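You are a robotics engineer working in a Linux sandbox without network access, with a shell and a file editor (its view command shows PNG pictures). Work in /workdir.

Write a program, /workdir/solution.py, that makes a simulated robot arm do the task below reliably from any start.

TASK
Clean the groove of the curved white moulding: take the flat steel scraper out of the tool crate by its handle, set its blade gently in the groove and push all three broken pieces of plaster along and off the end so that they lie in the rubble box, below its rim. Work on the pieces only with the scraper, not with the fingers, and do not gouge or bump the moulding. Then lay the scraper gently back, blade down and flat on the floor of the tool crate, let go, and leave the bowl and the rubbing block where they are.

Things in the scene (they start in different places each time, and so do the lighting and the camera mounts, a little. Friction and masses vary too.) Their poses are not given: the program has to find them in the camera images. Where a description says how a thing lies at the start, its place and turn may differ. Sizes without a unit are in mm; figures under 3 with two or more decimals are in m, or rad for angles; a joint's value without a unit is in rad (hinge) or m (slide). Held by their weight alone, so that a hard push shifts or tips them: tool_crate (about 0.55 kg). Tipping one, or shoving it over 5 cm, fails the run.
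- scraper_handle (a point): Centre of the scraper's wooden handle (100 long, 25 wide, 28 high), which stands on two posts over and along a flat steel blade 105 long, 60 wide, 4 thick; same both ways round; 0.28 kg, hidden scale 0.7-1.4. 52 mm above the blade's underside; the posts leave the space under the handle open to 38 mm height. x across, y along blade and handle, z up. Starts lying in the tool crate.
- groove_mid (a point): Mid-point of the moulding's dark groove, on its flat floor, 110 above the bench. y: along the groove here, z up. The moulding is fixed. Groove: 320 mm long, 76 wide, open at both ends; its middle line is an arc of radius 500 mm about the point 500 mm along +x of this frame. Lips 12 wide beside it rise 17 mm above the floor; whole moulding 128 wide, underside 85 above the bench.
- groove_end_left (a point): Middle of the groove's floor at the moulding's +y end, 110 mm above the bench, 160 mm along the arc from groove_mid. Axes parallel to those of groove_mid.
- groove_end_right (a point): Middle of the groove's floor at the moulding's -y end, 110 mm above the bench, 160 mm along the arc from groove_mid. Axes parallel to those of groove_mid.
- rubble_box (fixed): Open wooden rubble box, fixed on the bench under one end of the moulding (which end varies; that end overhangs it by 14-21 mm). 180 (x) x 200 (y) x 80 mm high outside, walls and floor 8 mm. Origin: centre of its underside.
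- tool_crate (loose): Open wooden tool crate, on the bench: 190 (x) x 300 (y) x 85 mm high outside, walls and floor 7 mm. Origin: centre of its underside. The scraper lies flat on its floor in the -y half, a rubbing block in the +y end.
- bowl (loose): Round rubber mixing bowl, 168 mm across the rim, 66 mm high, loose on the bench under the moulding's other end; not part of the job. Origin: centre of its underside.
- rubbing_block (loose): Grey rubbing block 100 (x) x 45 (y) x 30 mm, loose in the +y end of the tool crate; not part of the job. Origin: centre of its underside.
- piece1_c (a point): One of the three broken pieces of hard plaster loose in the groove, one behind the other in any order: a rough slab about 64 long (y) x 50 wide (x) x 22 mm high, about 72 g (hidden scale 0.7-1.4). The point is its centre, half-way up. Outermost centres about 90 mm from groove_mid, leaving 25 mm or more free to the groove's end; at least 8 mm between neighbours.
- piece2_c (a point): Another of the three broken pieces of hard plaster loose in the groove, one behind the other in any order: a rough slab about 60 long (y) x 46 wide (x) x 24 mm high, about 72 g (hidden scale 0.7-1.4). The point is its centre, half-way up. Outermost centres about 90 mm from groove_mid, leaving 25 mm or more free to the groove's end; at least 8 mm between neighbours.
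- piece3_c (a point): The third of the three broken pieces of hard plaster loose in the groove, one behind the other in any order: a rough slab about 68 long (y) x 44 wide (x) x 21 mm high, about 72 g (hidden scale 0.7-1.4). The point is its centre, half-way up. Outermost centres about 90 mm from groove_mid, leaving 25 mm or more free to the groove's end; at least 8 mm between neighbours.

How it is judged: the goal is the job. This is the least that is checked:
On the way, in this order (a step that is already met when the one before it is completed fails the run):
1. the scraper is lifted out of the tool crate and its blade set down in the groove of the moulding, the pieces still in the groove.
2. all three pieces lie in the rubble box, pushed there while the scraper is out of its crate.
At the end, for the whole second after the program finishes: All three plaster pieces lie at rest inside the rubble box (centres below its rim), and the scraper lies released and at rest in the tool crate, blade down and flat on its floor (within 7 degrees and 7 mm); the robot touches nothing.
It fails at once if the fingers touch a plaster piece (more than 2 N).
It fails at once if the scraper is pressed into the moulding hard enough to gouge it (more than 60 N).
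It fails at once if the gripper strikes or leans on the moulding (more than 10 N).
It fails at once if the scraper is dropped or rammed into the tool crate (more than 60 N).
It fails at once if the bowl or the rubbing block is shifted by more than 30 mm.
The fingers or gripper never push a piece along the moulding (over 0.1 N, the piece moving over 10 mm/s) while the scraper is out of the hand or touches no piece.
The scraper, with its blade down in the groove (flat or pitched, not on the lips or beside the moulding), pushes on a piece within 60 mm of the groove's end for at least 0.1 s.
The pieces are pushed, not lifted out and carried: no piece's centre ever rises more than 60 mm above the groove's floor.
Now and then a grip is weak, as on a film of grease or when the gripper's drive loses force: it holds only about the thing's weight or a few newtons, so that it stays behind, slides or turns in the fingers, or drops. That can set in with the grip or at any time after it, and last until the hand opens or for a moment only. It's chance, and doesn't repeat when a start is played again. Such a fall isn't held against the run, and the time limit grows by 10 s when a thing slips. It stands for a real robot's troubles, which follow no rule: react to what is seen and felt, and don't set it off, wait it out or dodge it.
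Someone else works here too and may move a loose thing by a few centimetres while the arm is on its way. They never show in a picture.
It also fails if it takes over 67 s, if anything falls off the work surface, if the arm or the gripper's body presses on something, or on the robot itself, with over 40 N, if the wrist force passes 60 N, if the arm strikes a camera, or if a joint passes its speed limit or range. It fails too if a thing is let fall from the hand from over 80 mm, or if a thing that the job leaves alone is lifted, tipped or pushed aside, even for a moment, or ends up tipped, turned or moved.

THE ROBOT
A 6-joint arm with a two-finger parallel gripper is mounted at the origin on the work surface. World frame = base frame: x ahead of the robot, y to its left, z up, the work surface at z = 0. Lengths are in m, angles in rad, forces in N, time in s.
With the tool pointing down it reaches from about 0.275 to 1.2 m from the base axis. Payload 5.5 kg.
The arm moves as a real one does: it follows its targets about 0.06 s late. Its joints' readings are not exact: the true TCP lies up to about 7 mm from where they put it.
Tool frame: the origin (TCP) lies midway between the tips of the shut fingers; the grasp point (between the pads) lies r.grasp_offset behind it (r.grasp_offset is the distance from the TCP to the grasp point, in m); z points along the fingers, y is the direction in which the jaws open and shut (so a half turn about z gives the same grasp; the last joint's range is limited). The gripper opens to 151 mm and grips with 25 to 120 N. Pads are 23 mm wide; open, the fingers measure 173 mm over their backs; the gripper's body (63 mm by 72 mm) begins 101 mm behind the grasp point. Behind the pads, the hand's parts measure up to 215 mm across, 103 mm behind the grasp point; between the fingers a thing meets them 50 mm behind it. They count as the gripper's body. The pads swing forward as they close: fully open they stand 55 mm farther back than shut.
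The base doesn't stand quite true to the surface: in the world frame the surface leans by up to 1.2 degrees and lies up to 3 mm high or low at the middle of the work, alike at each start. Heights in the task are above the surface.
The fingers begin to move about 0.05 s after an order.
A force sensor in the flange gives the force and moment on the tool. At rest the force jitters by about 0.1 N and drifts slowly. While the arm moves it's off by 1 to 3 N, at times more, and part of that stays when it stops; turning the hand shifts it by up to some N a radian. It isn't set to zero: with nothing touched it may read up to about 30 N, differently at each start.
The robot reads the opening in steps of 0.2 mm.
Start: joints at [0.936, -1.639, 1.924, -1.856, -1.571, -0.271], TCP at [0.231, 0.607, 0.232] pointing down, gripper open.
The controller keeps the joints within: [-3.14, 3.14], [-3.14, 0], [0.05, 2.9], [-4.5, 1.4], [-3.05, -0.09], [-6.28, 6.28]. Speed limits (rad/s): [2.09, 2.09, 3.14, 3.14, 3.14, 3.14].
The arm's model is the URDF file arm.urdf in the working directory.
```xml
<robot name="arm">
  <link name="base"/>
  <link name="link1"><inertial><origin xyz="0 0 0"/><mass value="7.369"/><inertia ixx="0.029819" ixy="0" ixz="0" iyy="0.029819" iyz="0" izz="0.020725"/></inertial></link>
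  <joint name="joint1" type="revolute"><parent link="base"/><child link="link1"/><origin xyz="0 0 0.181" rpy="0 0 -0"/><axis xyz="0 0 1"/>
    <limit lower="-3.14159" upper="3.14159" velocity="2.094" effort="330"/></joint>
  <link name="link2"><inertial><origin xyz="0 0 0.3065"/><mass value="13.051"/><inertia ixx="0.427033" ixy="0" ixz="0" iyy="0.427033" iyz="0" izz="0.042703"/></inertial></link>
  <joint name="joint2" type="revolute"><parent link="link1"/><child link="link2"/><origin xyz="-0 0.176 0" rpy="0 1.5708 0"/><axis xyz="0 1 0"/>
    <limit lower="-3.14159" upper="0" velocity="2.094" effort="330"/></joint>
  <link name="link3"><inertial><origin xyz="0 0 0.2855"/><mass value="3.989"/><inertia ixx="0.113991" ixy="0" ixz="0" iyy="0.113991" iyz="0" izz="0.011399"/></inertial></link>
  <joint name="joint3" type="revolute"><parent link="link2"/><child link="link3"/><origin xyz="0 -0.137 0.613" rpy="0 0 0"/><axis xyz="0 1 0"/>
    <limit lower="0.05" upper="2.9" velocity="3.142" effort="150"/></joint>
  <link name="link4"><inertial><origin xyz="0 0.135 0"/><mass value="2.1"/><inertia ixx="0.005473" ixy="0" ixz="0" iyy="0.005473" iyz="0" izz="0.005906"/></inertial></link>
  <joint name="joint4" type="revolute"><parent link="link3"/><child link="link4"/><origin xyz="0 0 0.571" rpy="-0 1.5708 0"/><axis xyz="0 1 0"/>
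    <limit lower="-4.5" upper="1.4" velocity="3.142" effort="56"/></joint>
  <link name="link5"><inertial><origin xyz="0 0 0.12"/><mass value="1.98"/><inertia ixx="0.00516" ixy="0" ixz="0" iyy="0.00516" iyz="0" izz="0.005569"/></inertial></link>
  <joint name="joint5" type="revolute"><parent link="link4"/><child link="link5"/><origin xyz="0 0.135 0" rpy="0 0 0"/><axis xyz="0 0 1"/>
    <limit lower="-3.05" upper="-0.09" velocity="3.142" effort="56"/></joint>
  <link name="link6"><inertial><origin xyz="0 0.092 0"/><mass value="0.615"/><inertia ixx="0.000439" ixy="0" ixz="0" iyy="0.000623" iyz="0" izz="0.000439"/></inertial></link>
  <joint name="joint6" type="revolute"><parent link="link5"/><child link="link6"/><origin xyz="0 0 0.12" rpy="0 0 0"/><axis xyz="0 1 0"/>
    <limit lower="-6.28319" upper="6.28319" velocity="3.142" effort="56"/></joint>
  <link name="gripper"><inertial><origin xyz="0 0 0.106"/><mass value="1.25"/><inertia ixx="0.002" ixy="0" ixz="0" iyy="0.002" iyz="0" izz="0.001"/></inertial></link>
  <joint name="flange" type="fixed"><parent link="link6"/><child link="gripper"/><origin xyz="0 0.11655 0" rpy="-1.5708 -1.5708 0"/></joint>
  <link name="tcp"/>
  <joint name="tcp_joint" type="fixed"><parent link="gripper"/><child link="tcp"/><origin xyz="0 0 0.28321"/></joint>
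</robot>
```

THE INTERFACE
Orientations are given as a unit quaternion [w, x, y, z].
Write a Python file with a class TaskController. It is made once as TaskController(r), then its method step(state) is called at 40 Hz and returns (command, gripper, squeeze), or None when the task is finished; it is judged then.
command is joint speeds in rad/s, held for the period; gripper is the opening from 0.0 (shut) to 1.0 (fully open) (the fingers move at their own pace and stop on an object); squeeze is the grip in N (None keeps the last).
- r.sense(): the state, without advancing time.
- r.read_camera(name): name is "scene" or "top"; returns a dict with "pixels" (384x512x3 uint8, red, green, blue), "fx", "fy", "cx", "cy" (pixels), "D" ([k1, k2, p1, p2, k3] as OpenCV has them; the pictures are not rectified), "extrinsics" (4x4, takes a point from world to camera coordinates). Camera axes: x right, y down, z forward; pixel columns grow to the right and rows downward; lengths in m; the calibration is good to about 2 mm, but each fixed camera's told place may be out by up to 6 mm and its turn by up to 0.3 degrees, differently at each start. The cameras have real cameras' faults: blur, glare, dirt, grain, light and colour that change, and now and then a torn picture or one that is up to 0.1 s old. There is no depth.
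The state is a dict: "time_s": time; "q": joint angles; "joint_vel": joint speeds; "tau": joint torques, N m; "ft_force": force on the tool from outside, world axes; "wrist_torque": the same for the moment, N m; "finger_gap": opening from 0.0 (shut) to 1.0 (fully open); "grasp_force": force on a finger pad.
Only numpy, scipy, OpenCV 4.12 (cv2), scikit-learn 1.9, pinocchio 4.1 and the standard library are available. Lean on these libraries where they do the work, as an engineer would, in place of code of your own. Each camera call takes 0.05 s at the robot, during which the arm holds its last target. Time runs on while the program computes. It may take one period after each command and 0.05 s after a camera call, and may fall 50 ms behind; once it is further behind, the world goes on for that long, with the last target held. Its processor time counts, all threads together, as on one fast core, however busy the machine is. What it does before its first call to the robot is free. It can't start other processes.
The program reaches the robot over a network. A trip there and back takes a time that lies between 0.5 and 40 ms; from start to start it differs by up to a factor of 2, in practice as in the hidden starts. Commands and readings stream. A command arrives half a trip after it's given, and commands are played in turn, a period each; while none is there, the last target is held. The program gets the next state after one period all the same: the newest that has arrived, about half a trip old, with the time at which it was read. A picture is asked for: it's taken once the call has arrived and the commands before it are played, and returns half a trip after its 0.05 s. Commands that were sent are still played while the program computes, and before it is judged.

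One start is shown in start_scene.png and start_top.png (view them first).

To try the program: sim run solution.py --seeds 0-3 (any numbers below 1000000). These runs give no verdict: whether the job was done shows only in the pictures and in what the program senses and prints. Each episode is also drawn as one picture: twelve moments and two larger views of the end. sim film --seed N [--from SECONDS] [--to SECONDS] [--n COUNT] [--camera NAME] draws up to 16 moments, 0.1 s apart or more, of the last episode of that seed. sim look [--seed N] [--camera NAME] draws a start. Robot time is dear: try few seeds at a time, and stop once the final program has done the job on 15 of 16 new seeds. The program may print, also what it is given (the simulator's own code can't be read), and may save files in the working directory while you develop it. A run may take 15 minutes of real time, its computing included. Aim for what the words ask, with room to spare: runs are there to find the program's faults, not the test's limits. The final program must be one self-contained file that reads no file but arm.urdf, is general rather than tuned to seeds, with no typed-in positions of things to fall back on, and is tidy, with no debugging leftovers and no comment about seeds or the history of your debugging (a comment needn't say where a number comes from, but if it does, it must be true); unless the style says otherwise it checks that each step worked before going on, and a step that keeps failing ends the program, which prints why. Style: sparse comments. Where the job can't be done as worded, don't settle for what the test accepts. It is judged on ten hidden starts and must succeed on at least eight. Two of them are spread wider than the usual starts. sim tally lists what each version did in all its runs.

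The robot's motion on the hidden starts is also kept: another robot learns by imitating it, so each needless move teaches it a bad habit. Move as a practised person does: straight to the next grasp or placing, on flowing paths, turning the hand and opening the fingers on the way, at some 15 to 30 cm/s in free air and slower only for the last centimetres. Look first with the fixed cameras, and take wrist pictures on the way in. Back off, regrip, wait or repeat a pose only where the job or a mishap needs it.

View /workdir/start_scene.png

View /workdir/start_top.png

```bash
cd /workdir; ls -la; sim --help; sim run --help; sim look --help; sim film --help; nproc; python3 -V
```

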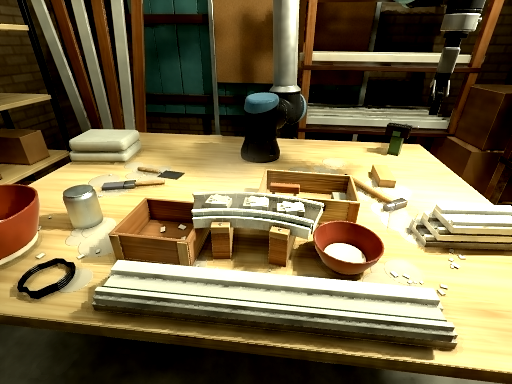

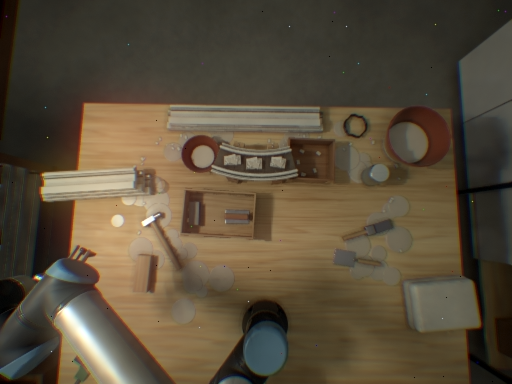

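```text
total 464
drwxr-xr-x  3 agent agent   4096 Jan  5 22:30 .
drwxr-xr-x 23 root  root    4096 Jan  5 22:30 ..
-rw-r--r--  1 agent agent   2863 Jan  1  1970 arm.urdf
drwxr-xr-x  2 agent agent   4096 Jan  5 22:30 pics
-rw-r--r--  1 agent agent 245178 Jan  1  1970 start_scene.png
-rw-r--r--  1 agent agent 209875 Jan  1  1970 start_top.png
usage: sim [-h] {run,look,film,tally} ...

positional arguments:
  {run,look,film,tally}

options:
  -h, --help            show this help message and exit
usage: sim run [-h] [--seeds SEEDS] [--film] program

positional arguments:
  program

options:
  -h, --help     show this help message and exit
  --seeds SEEDS
  --film
usage: sim look [-h] [--seed SEED] [--camera CAMERA]

options:
  -h, --help       show this help message and exit
  --seed SEED
  --camera CAMERA
usage: sim film [-h] [--seed SEED] [--from START] [--to STOP] [--n N]
                [--camera CAMERA]

options:
  -h, --help       show this help message and exit
  --seed SEED
  --from START
  --to STOP
  --n N
  --camera CAMERA
4
Python 3.13.15
```

```bash
cd /workdir; mkdir -p data; cat > grab.py <<'E'
import pickle, time, numpy as np
class TaskController:
    def __init__(s, r): s.r=r
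    def step(s, st):
        d={'st':st,'off':s.r.grasp_offset}
        for n in('top','scene'): d[n]=[s.r.read_camera(n) for _ in range(3)]
        f='/workdir/data/g%d.pkl'%int(time.time()*1000)
        pickle.dump(d,open(f,'wb')); print(f, s.r.grasp_offset, st)
        for n in('top','scene'): print({k:v for k,v in d[n][0].items() if k!='pixels'})
        return None
E
time sim run grab.py --seeds 0-1; ls data pics; sim look --seed 2; sim look --seed 2 --camera top; sim look --seed 2 --camera foo
```

```bash
cd /workdir; python3 -c "
import cv2,numpy as np
a=cv2.imread('start_top.png')[110:260,160:360];b=cv2.imread('start_scene.png')[150:290,100:400]
cv2.imwrite('z.png',np.vstack([cv2.resize(a,None,fx=6,fy=6,interpolation=cv2.INTER_CUBIC),cv2.resize(b,None,fx=4,fy=4,interpolation=cv2.INTER_CUBIC)]))"
```

View /workdir/z.png

```text
seed 0: ran (1.61 s)
  peaks (forces smoothed over 0.04 s; joint_speed as a share of its limit): {'wrist_N': 0.05, 'joint_speed': 0.0}
  printed:
    /workdir/data/g1799188241661.pkl 0.018 {'time_s': 0.0, 'q': array([ 0.93599394, -1.63870306,  1.92421132, -1.85629785, -1.57080016,
           -0.27101579]), 'joint_vel': array([ 0.0004951 , -0.00018261, -0.00073451, -0.00055886, -0.0001893 ,
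           -0.00018901]), 'tau': array([ 1.01809263e+00, -4.19250964e+01, -4.69326276e+01, -4.50618123e+00,
            1.56946609e-02,  1.41569286e-02]), 'ft_force': array([  6.20873229,  11.73606801, -19.64533911]), 'wrist_torque': array([ 0.28734766, -0.36347749, -0.12581942]), 'grasp_force': 0.0, 'finger_gap': 1.0005106100795755}
    {'fx': 277.584, 'fy': 277.584, 'cx': 257.54266666666666, 'cy': 188.236, 'D': array([0., 0., 0., 0., 0.]), 'extrinsics': array([[ 0.01118429, -0.99988091, -0.0106342 ,  0.0167762 ],
           [-0.99378295, -0.00993671, -0.11089053,  0.5430341 ],
           [ 0.11077166,  0.01180832, -0.99377573,  1.19254139],
           [ 0.        ,  0.        ,  0.        ,  1.        ]])}
    {'fx': 278.93333333333334, 'fy': 278.93333333333334, 'cx': 255.76666666666668, 'cy': 191.76666666666668, 'D': array([0., 0., 0., 0., 0.]), 'extrinsics': array([[-0.10276125,  0.99457307,  0.01626427,  0.03644612],
           [ 0.4620399 ,  0.06220598, -0.88467483, -0.16464954],
           [-0.8808855 , -0.08339555, -0.46592481,  1.3707097 ],
           [ 0.        ,  0.        ,  0.        ,  1.        ]])}
seed 1: ran (1.61 s)
  peaks (forces smoothed over 0.04 s; joint_speed as a share of its limit): {'wrist_N': 0.05, 'joint_speed': 0.0}
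  printed:
    /workdir/data/g1799188241761.pkl 0.018 {'time_s': 0.0, 'q': array([ 0.93600127, -1.63869634,  1.9242011 , -1.85630515, -1.57079809,
           -0.2709964 ]), 'joint_vel': array([-0.00012356,  0.0002535 , -0.00060256, -0.00022375,  0.00153225,
            0.0005916 ]), 'tau': array([ 1.02580866e+00, -4.19717552e+01, -4.69150169e+01, -4.50089707e+00,
            5.50138263e-02,  3.30590888e-02]), 'ft_force': array([  1.69323679, -11.32887673,  -5.06960829]), 'wrist_torque': array([-0.12026245,  0.04587947, -0.13533494]), 'grasp_force': 0.0, 'finger_gap': 1.0005106100795755}
    {'fx': 277.584, 'fy': 277.584, 'cx': 257.54266666666666, 'cy': 188.236, 'D': array([0., 0., 0., 0., 0.]), 'extrinsics': array([[ 0.01392119, -0.99978438,  0.01540791,  0.00436082],
           [-0.99337469, -0.01558664, -0.11385859,  0.54458164],
           [ 0.1140742 , -0.01372078, -0.99337748,  1.17343912],
           [ 0.        ,  0.        ,  0.        ,  1.        ]])}
    {'fx': 278.93333333333334, 'fy': 278.93333333333334, 'cx': 255.76666666666668, 'cy': 191.76666666666668, 'D': array([0., 0., 0., 0., 0.]), 'extrinsics': array([[-0.12425134,  0.99220115, -0.00992421,  0.05466518],
           [ 0.4917233 ,  0.05288414, -0.8691441 , -0.20266617],
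           [-0.86184094, -0.11287229, -0.49445935,  1.35170409],
           [ 0.        ,  0.        ,  0.        ,  1.        ]])}
2 run
data:
g1799188241661.pkl
g1799188241761.pkl

pics:
picture: /workdir/pics/look_1.png
picture: /workdir/pics/look_2.png

real	0m3.797s
user	0m0.024s
sys	0m0.000s
refused: cameras: scene, top
```

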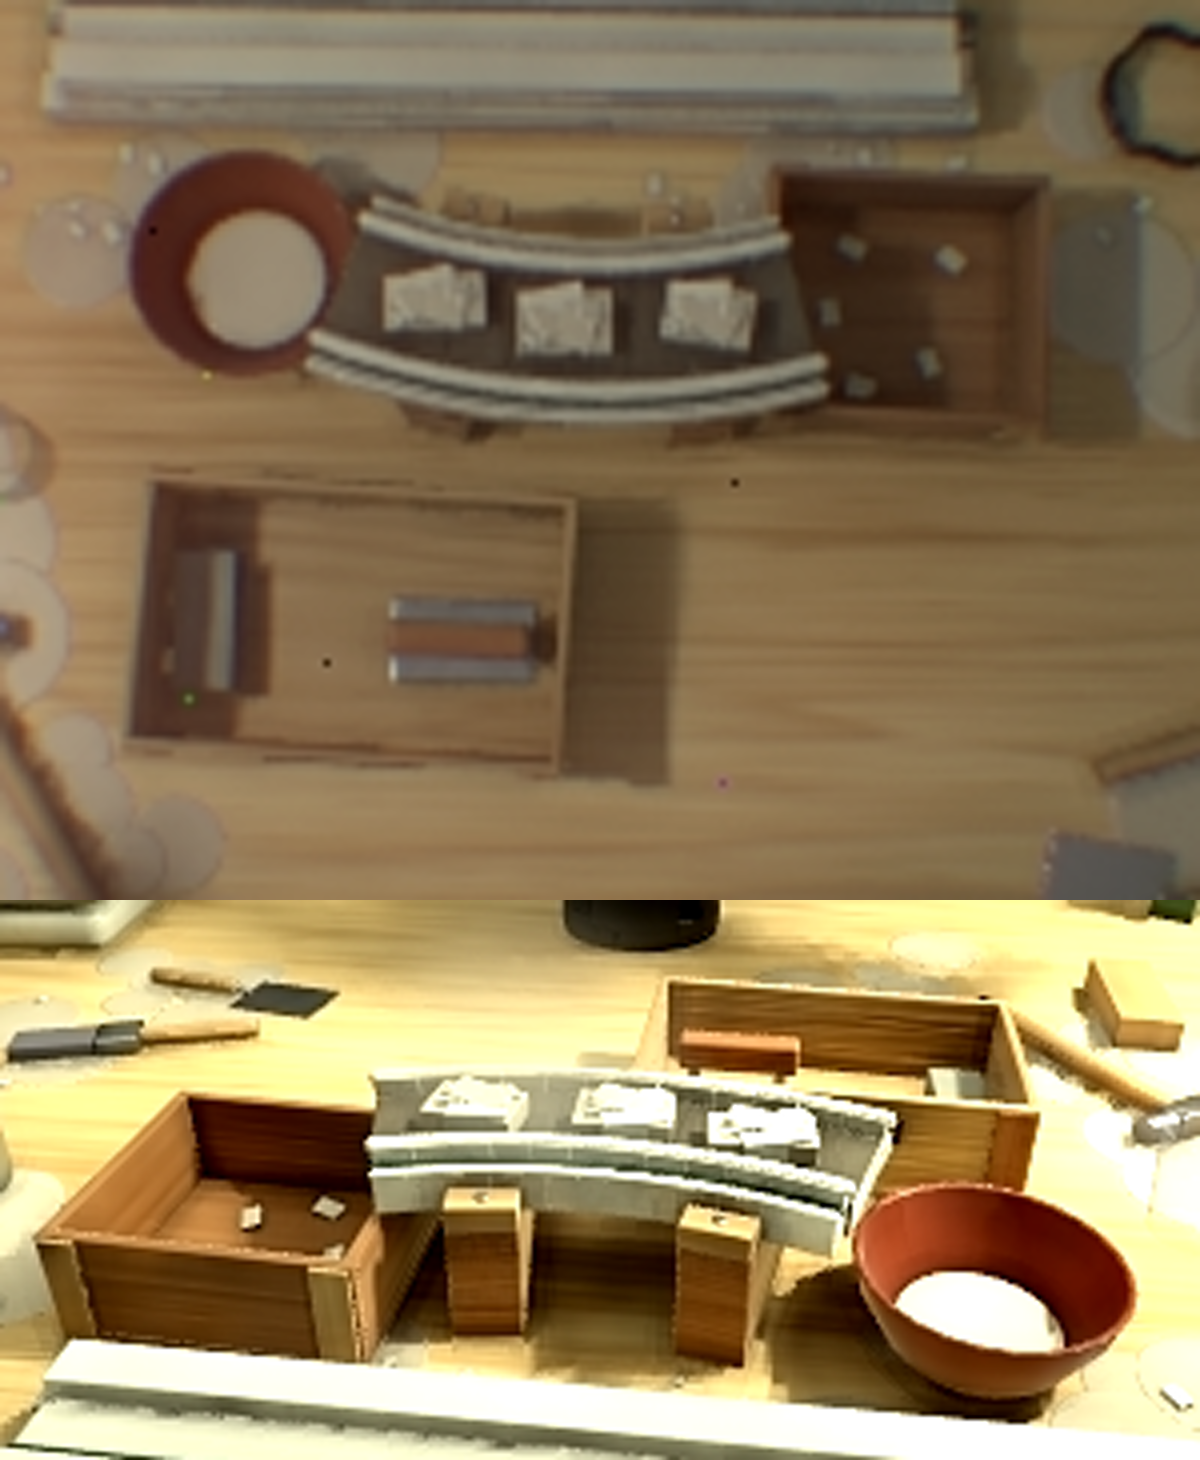

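```bash
cd /workdir; sed -i '/print({k/d; s/print(f, s.r.grasp_offset, st)/print(f)/' grab.py; sim run grab.py --seeds 2-23 | grep -c pkl; cd data; i=0; for f in $(ls g*.pkl|sort); do mv $f s$i.pkl; i=$((i+1)); done; cd ..; python3 -c "
import cv2,numpy as np,pickle
D=[pickle.load(open(f'data/s{i}.pkl','rb')) for i in range(24)]
for n,sl in(('top',np.s_[90:290,120:400]),('scene',np.s_[130:330,70:450])):
  ims=[cv2.resize(d[n][0]['pixels'][sl][...,::-1],None,fx=1.6 if n=='top' else 1.25,fy=1.6 if n=='top' else 1.25,interpolation=cv2.INTER_CUBIC) for d in D]
  cv2.imwrite(n+'_all.png',np.vstack([np.hstack(ims[i:i+4]) for i in range(0,24,4)]))
for d in D:
  for n in ('top','scene'):
    E=d[n][0]['extrinsics'];print(np.round(-E[:3,:3].T@E[:3,3],3),d[n][0]['D'],d[n][0]['fx'],end=' ')
  print()
"
```

View /workdir/top_all.png

View /workdir/scene_all.png

```text
22
[0.407 0.008 1.246] [0. 0. 0. 0. 0.] 277.584 [1.287 0.088 0.492] [0. 0. 0. 0. 0.] 278.93333333333334 
[0.407 0.029 1.228] [0. 0. 0. 0. 0.] 277.584 [1.271 0.109 0.493] [0. 0. 0. 0. 0.] 278.93333333333334 
[0.405 0.    1.229] [0. 0. 0. 0. 0.] 277.584 [1.26  0.115 0.487] [0. 0. 0. 0. 0.] 278.93333333333334 
[ 0.423 -0.     1.251] [0. 0. 0. 0. 0.] 277.584 [1.3   0.105 0.482] [0. 0. 0. 0. 0.] 278.93333333333334 
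[ 0.433 -0.004  1.262] [0. 0. 0. 0. 0.] 277.584 [1.277 0.114 0.488] [0. 0. 0. 0. 0.] 278.93333333333334 
[0.41  0.008 1.259] [0. 0. 0. 0. 0.] 277.584 [1.299 0.11  0.489] [0. 0. 0. 0. 0.] 278.93333333333334 
[0.403 0.013 1.226] [0. 0. 0. 0. 0.] 277.584 [1.289 0.116 0.498] [0. 0. 0. 0. 0.] 278.93333333333334 
[0.406 0.022 1.262] [0. 0. 0. 0. 0.] 277.584 [1.287 0.127 0.487] [0. 0. 0. 0. 0.] 278.93333333333334 
[0.421 0.003 1.245] [0. 0. 0. 0. 0.] 277.584 [1.258 0.108 0.495] [0. 0. 0. 0. 0.] 278.93333333333334 
[0.392 0.008 1.236] [0. 0. 0. 0. 0.] 277.584 [1.263 0.095 0.467] [0. 0. 0. 0. 0.] 278.93333333333334 
[4.030e-01 1.000e-03 1.248e+00] [0. 0. 0. 0. 0.] 277.584 [1.298 0.102 0.47 ] [0. 0. 0. 0. 0.] 278.93333333333334 
[0.418 0.009 1.262] [0. 0. 0. 0. 0.] 277.584 [1.269 0.103 0.5  ] [0. 0. 0. 0. 0.] 278.93333333333334 
[0.415 0.022 1.233] [0. 0. 0. 0. 0.] 277.584 [1.3   0.119 0.472] [0. 0. 0. 0. 0.] 278.93333333333334 
[0.431 0.019 1.257] [0. 0. 0. 0. 0.] 277.584 [1.26  0.121 0.469] [0. 0. 0. 0. 0.] 278.93333333333334 
[0.436 0.023 1.237] [0. 0. 0. 0. 0.] 277.584 [1.261 0.127 0.505] [0. 0. 0. 0. 0.] 278.93333333333334 
[0.394 0.008 1.226] [0. 0. 0. 0. 0.] 277.584 [1.274 0.121 0.478] [0. 0. 0. 0. 0.] 278.93333333333334 
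[ 0.436 -0.004  1.255] [0. 0. 0. 0. 0.] 277.584 [1.269 0.099 0.462] [0. 0. 0. 0. 0.] 278.93333333333334 
[0.411 0.037 1.256] [0. 0. 0. 0. 0.] 277.584 [1.271 0.111 0.471] [0. 0. 0. 0. 0.] 278.93333333333334 
[0.438 0.014 1.246] [0. 0. 0. 0. 0.] 277.584 [1.296 0.109 0.497] [0. 0. 0. 0. 0.] 278.93333333333334 
[0.428 0.01  1.251] [0. 0. 0. 0. 0.] 277.584 [1.297 0.106 0.483] [0. 0. 0. 0. 0.] 278.93333333333334 
[0.433 0.021 1.267] [0. 0. 0. 0. 0.] 277.584 [1.295 0.12  0.485] [0. 0. 0. 0. 0.] 278.93333333333334 
[0.405 0.025 1.269] [0. 0. 0. 0. 0.] 277.584 [1.265 0.109 0.476] [0. 0. 0. 0. 0.] 278.93333333333334 
[ 4.02e-01 -1.00e-03  1.24e+00] [0. 0. 0. 0. 0.] 277.584 [1.296 0.115 0.5  ] [0. 0. 0. 0. 0.] 278.93333333333334 
[ 0.414 -0.008  1.232] [0. 0. 0. 0. 0.] 277.584 [1.29  0.099 0.47 ] [0. 0. 0. 0. 0.] 278.93333333333334
```

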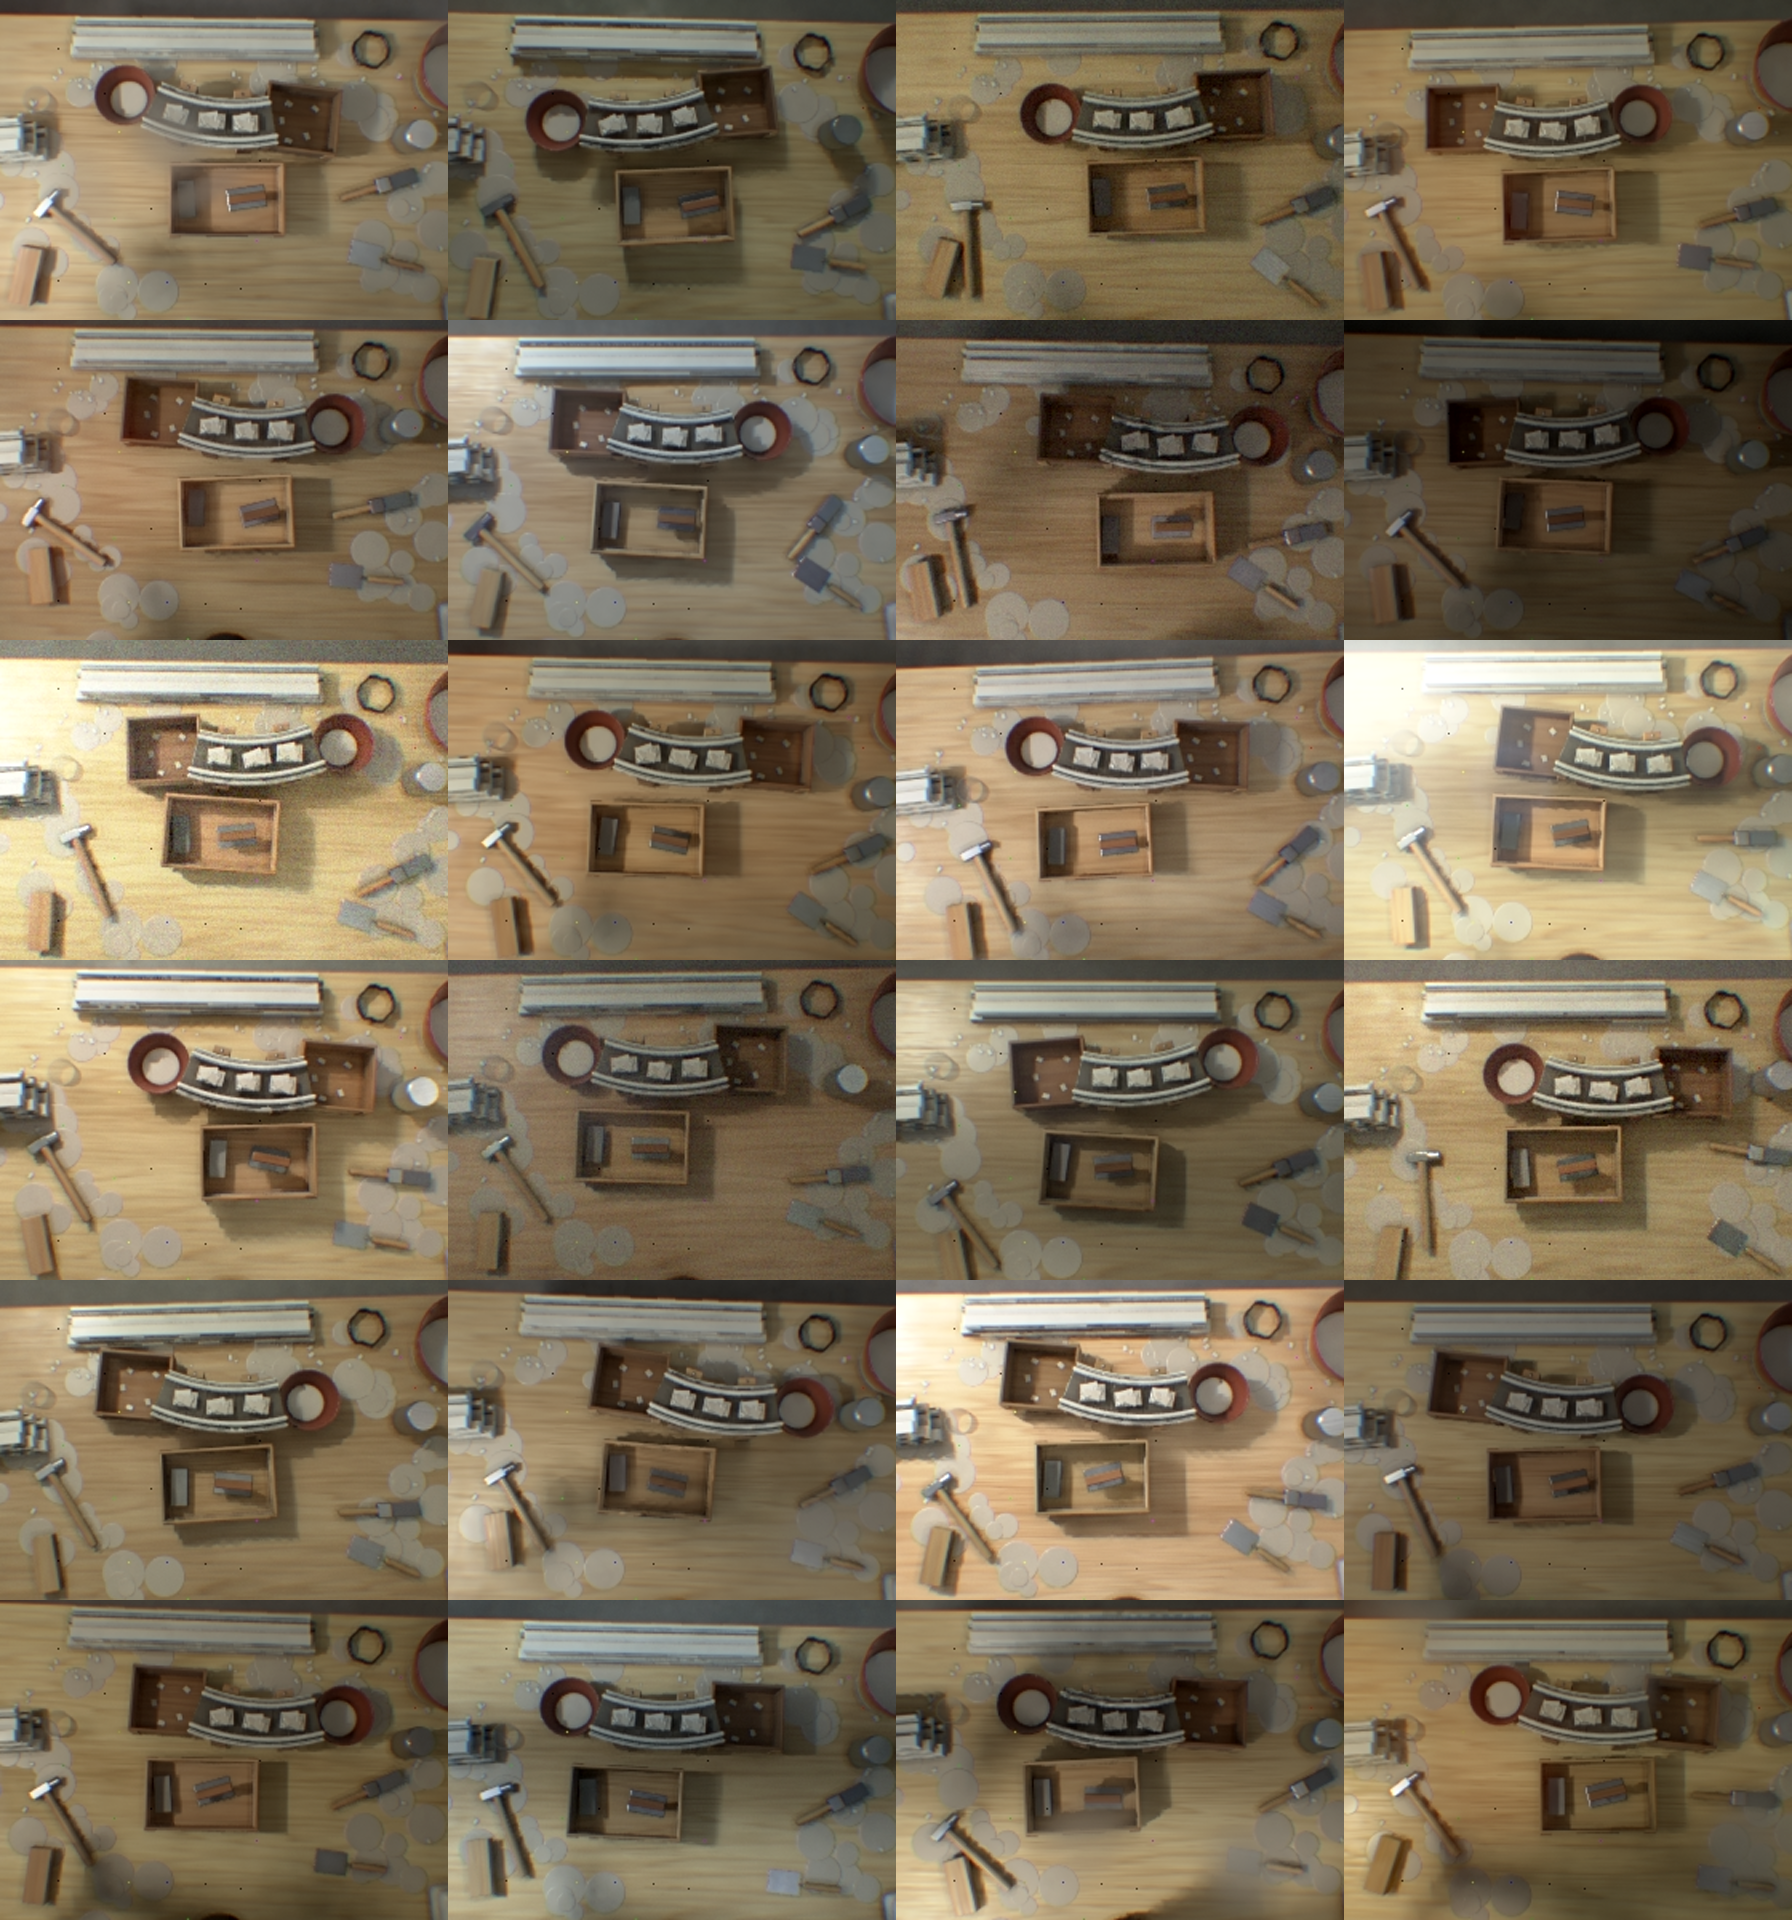

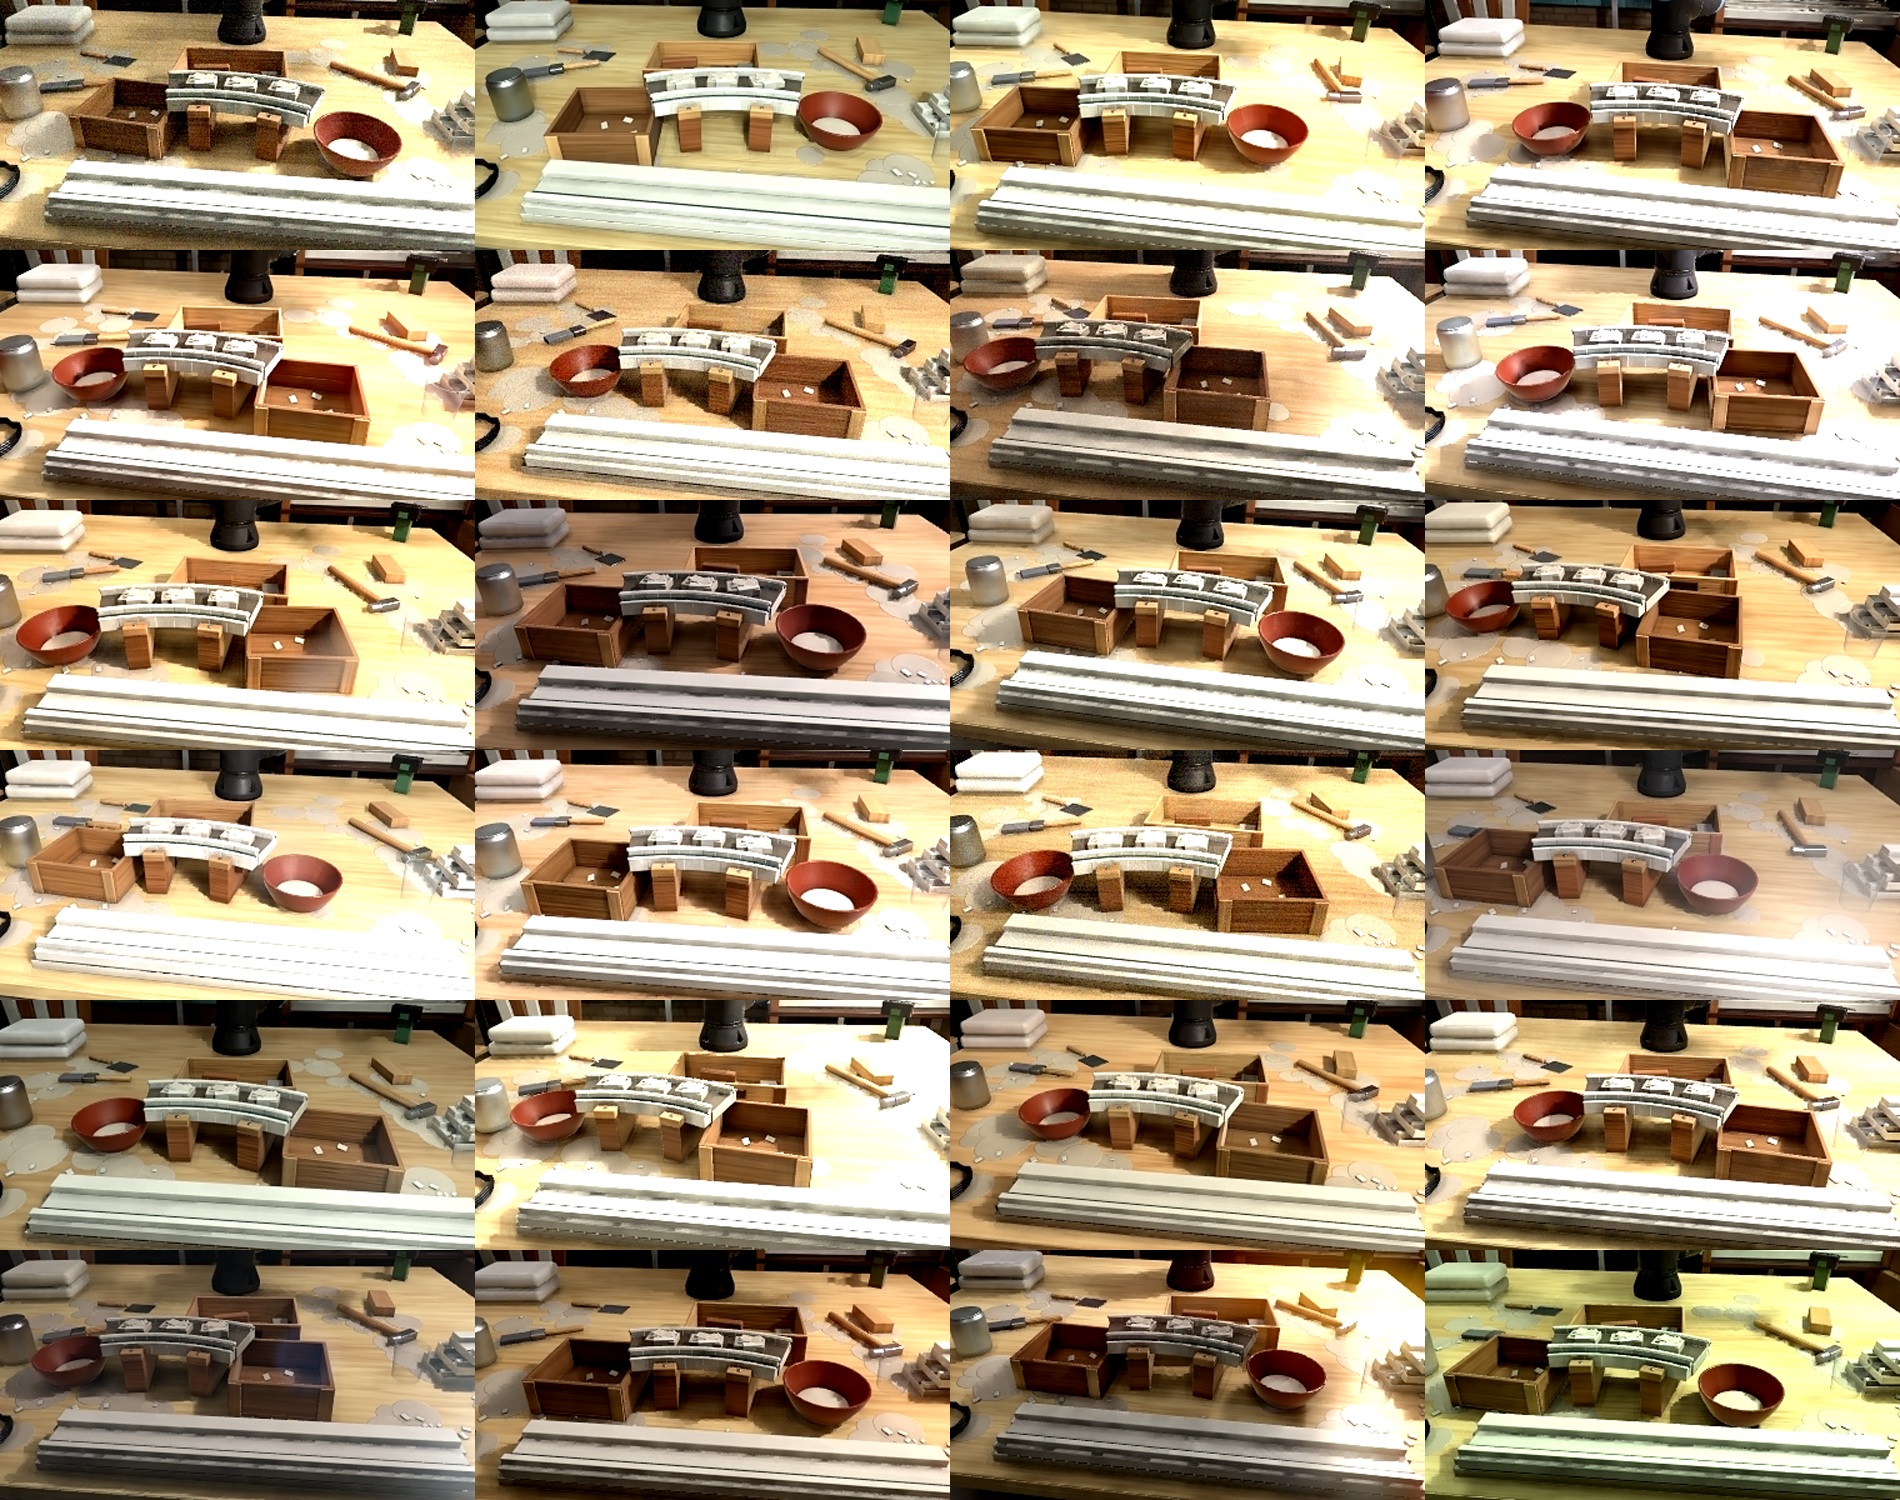

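```bash
cd /workdir; cat > v0.py <<'E'
import cv2,numpy as np,pickle
from scipy.optimize import minimize_scalar
D=[pickle.load(open(f'data/s{i}.pkl','rb')) for i in range(24)]
def proj(c,P):
    E=c['extrinsics'];p=P@E[:3,:3].T+E[:3,3]
    return np.stack([c['fx']*p[...,0]/p[...,2]+c['cx'],c['fy']*p[...,1]/p[...,2]+c['cy']],-1).astype('f')
X,Y=np.meshgrid(np.arange(.9,.33,-.001),np.arange(.42,-.42,-.001),indexing='ij')
o=[]
for i in (3,7,8,22,13,18):
    c=D[i]['top'][0];im=np.mean([k['pixels'] for k in D[i]['top']],0).astype('f')
    r=cv2.remap(im,proj(c,np.stack([X,Y,0*X+.11],-1)),None,cv2.INTER_CUBIC)
    o.append(np.clip(r*130/r.mean(),0,255)[...,::-1])
cv2.imwrite('z.png',np.vstack([np.hstack(o[i:i+2]) for i in (0,2,4)]))
for d in D[:12]:
  for n in('top','scene'):
    im=np.mean([k['pixels'] for k in d[n]],0).astype('f');L=np.log(im+10);L=cv2.GaussianBlur(L,(0,0),1)-cv2.GaussianBlur(L,(0,0),3)
    def f(s,ch):
        w=cv2.warpAffine(L[...,ch],np.array([[s,0,255.5*(1-s)],[0,s,191.5*(1-s)]]),(512,384),flags=cv2.INTER_CUBIC|cv2.WARP_INVERSE_MAP)
        return -np.corrcoef(w[10:-10,10:-10].ravel(),L[10:-10,10:-10,1].ravel())[0,1]
    print(n,[round(minimize_scalar(f,bounds=(.98,1.02),args=(ch,)).x,4) for ch in(0,2)],[round(k['pixels'].mean(),1) for k in d[n]],np.std(d[n][0]['pixels']*1.-d[n][1]['pixels']).round(1),end=' | ')
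  print()
E
python3 v0.py | sed 's/np.float64//g'
```

View /workdir/z.png

```text
top [(1.0064), (0.9941)] [(92.1), (92.1), (92.1)] 0.7 | scene [(0.9999), (0.9999)] [(98.7), (103.8), (102.5)] 22.7 | 
top [(1.0058), (0.9943)] [(61.4), (61.5), (61.5)] 0.8 | scene [(1.0), (0.9999)] [(114.8), (114.3), (114.5)] 6.7 | 
top [(1.0065), (0.9942)] [(68.4), (53.4), (55.3)] 7.4 | scene [(0.9999), (0.9999)] [(112.1), (111.5), (111.8)] 4.3 | 
top [(1.0061), (0.9944)] [(68.2), (74.2), (65.0)] 5.4 | scene [(0.9999), (0.9999)] [(107.0), (107.5), (107.0)] 10.8 | 
top [(1.006), (0.9945)] [(74.3), (77.5), (81.9)] 2.2 | scene [(1.0), (0.9999)] [(102.9), (101.8), (101.4)] 4.9 | 
top [(1.0062), (0.9941)] [(88.3), (86.6), (81.2)] 0.9 | scene [(1.0), (0.9998)] [(109.7), (110.3), (110.1)] 12.5 | 
top [(1.0059), (0.9947)] [(59.2), (60.3), (59.2)] 6.0 | scene [(1.0), (0.9998)] [(90.2), (90.1), (90.3)] 7.1 | 
top [(1.0065), (0.9943)] [(29.2), (29.6), (28.6)] 4.1 | scene [(0.9998), (0.9999)] [(118.3), (118.3), (118.3)] 0.5 | 
top [(1.0062), (0.9944)] [(131.4), (129.4), (122.0)] 8.1 | scene [(0.9999), (0.9998)] [(115.0), (115.1), (115.2)] 2.4 | 
top [(1.0064), (0.9944)] [(74.1), (77.7), (81.3)] 2.0 | scene [(1.0001), (0.9999)] [(69.7), (69.8), (69.7)] 1.8 | 
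top [(1.0065), (0.9941)] [(95.5), (95.5), (94.6)] 1.6 | scene [(0.9999), (0.9998)] [(98.8), (98.9), (98.8)] 2.4 | 
top [(1.0061), (0.9944)] [(133.4), (138.8), (120.6)] 24.3 | scene [(0.9999), (1.0)] [(91.5), (91.5), (91.5)] 0.4 | 
[ WARN:0@0.452] global loadsave.cpp:1063 imwrite_ Unsupported depth image for selected encoder is fallbacked to CV_8U.
```

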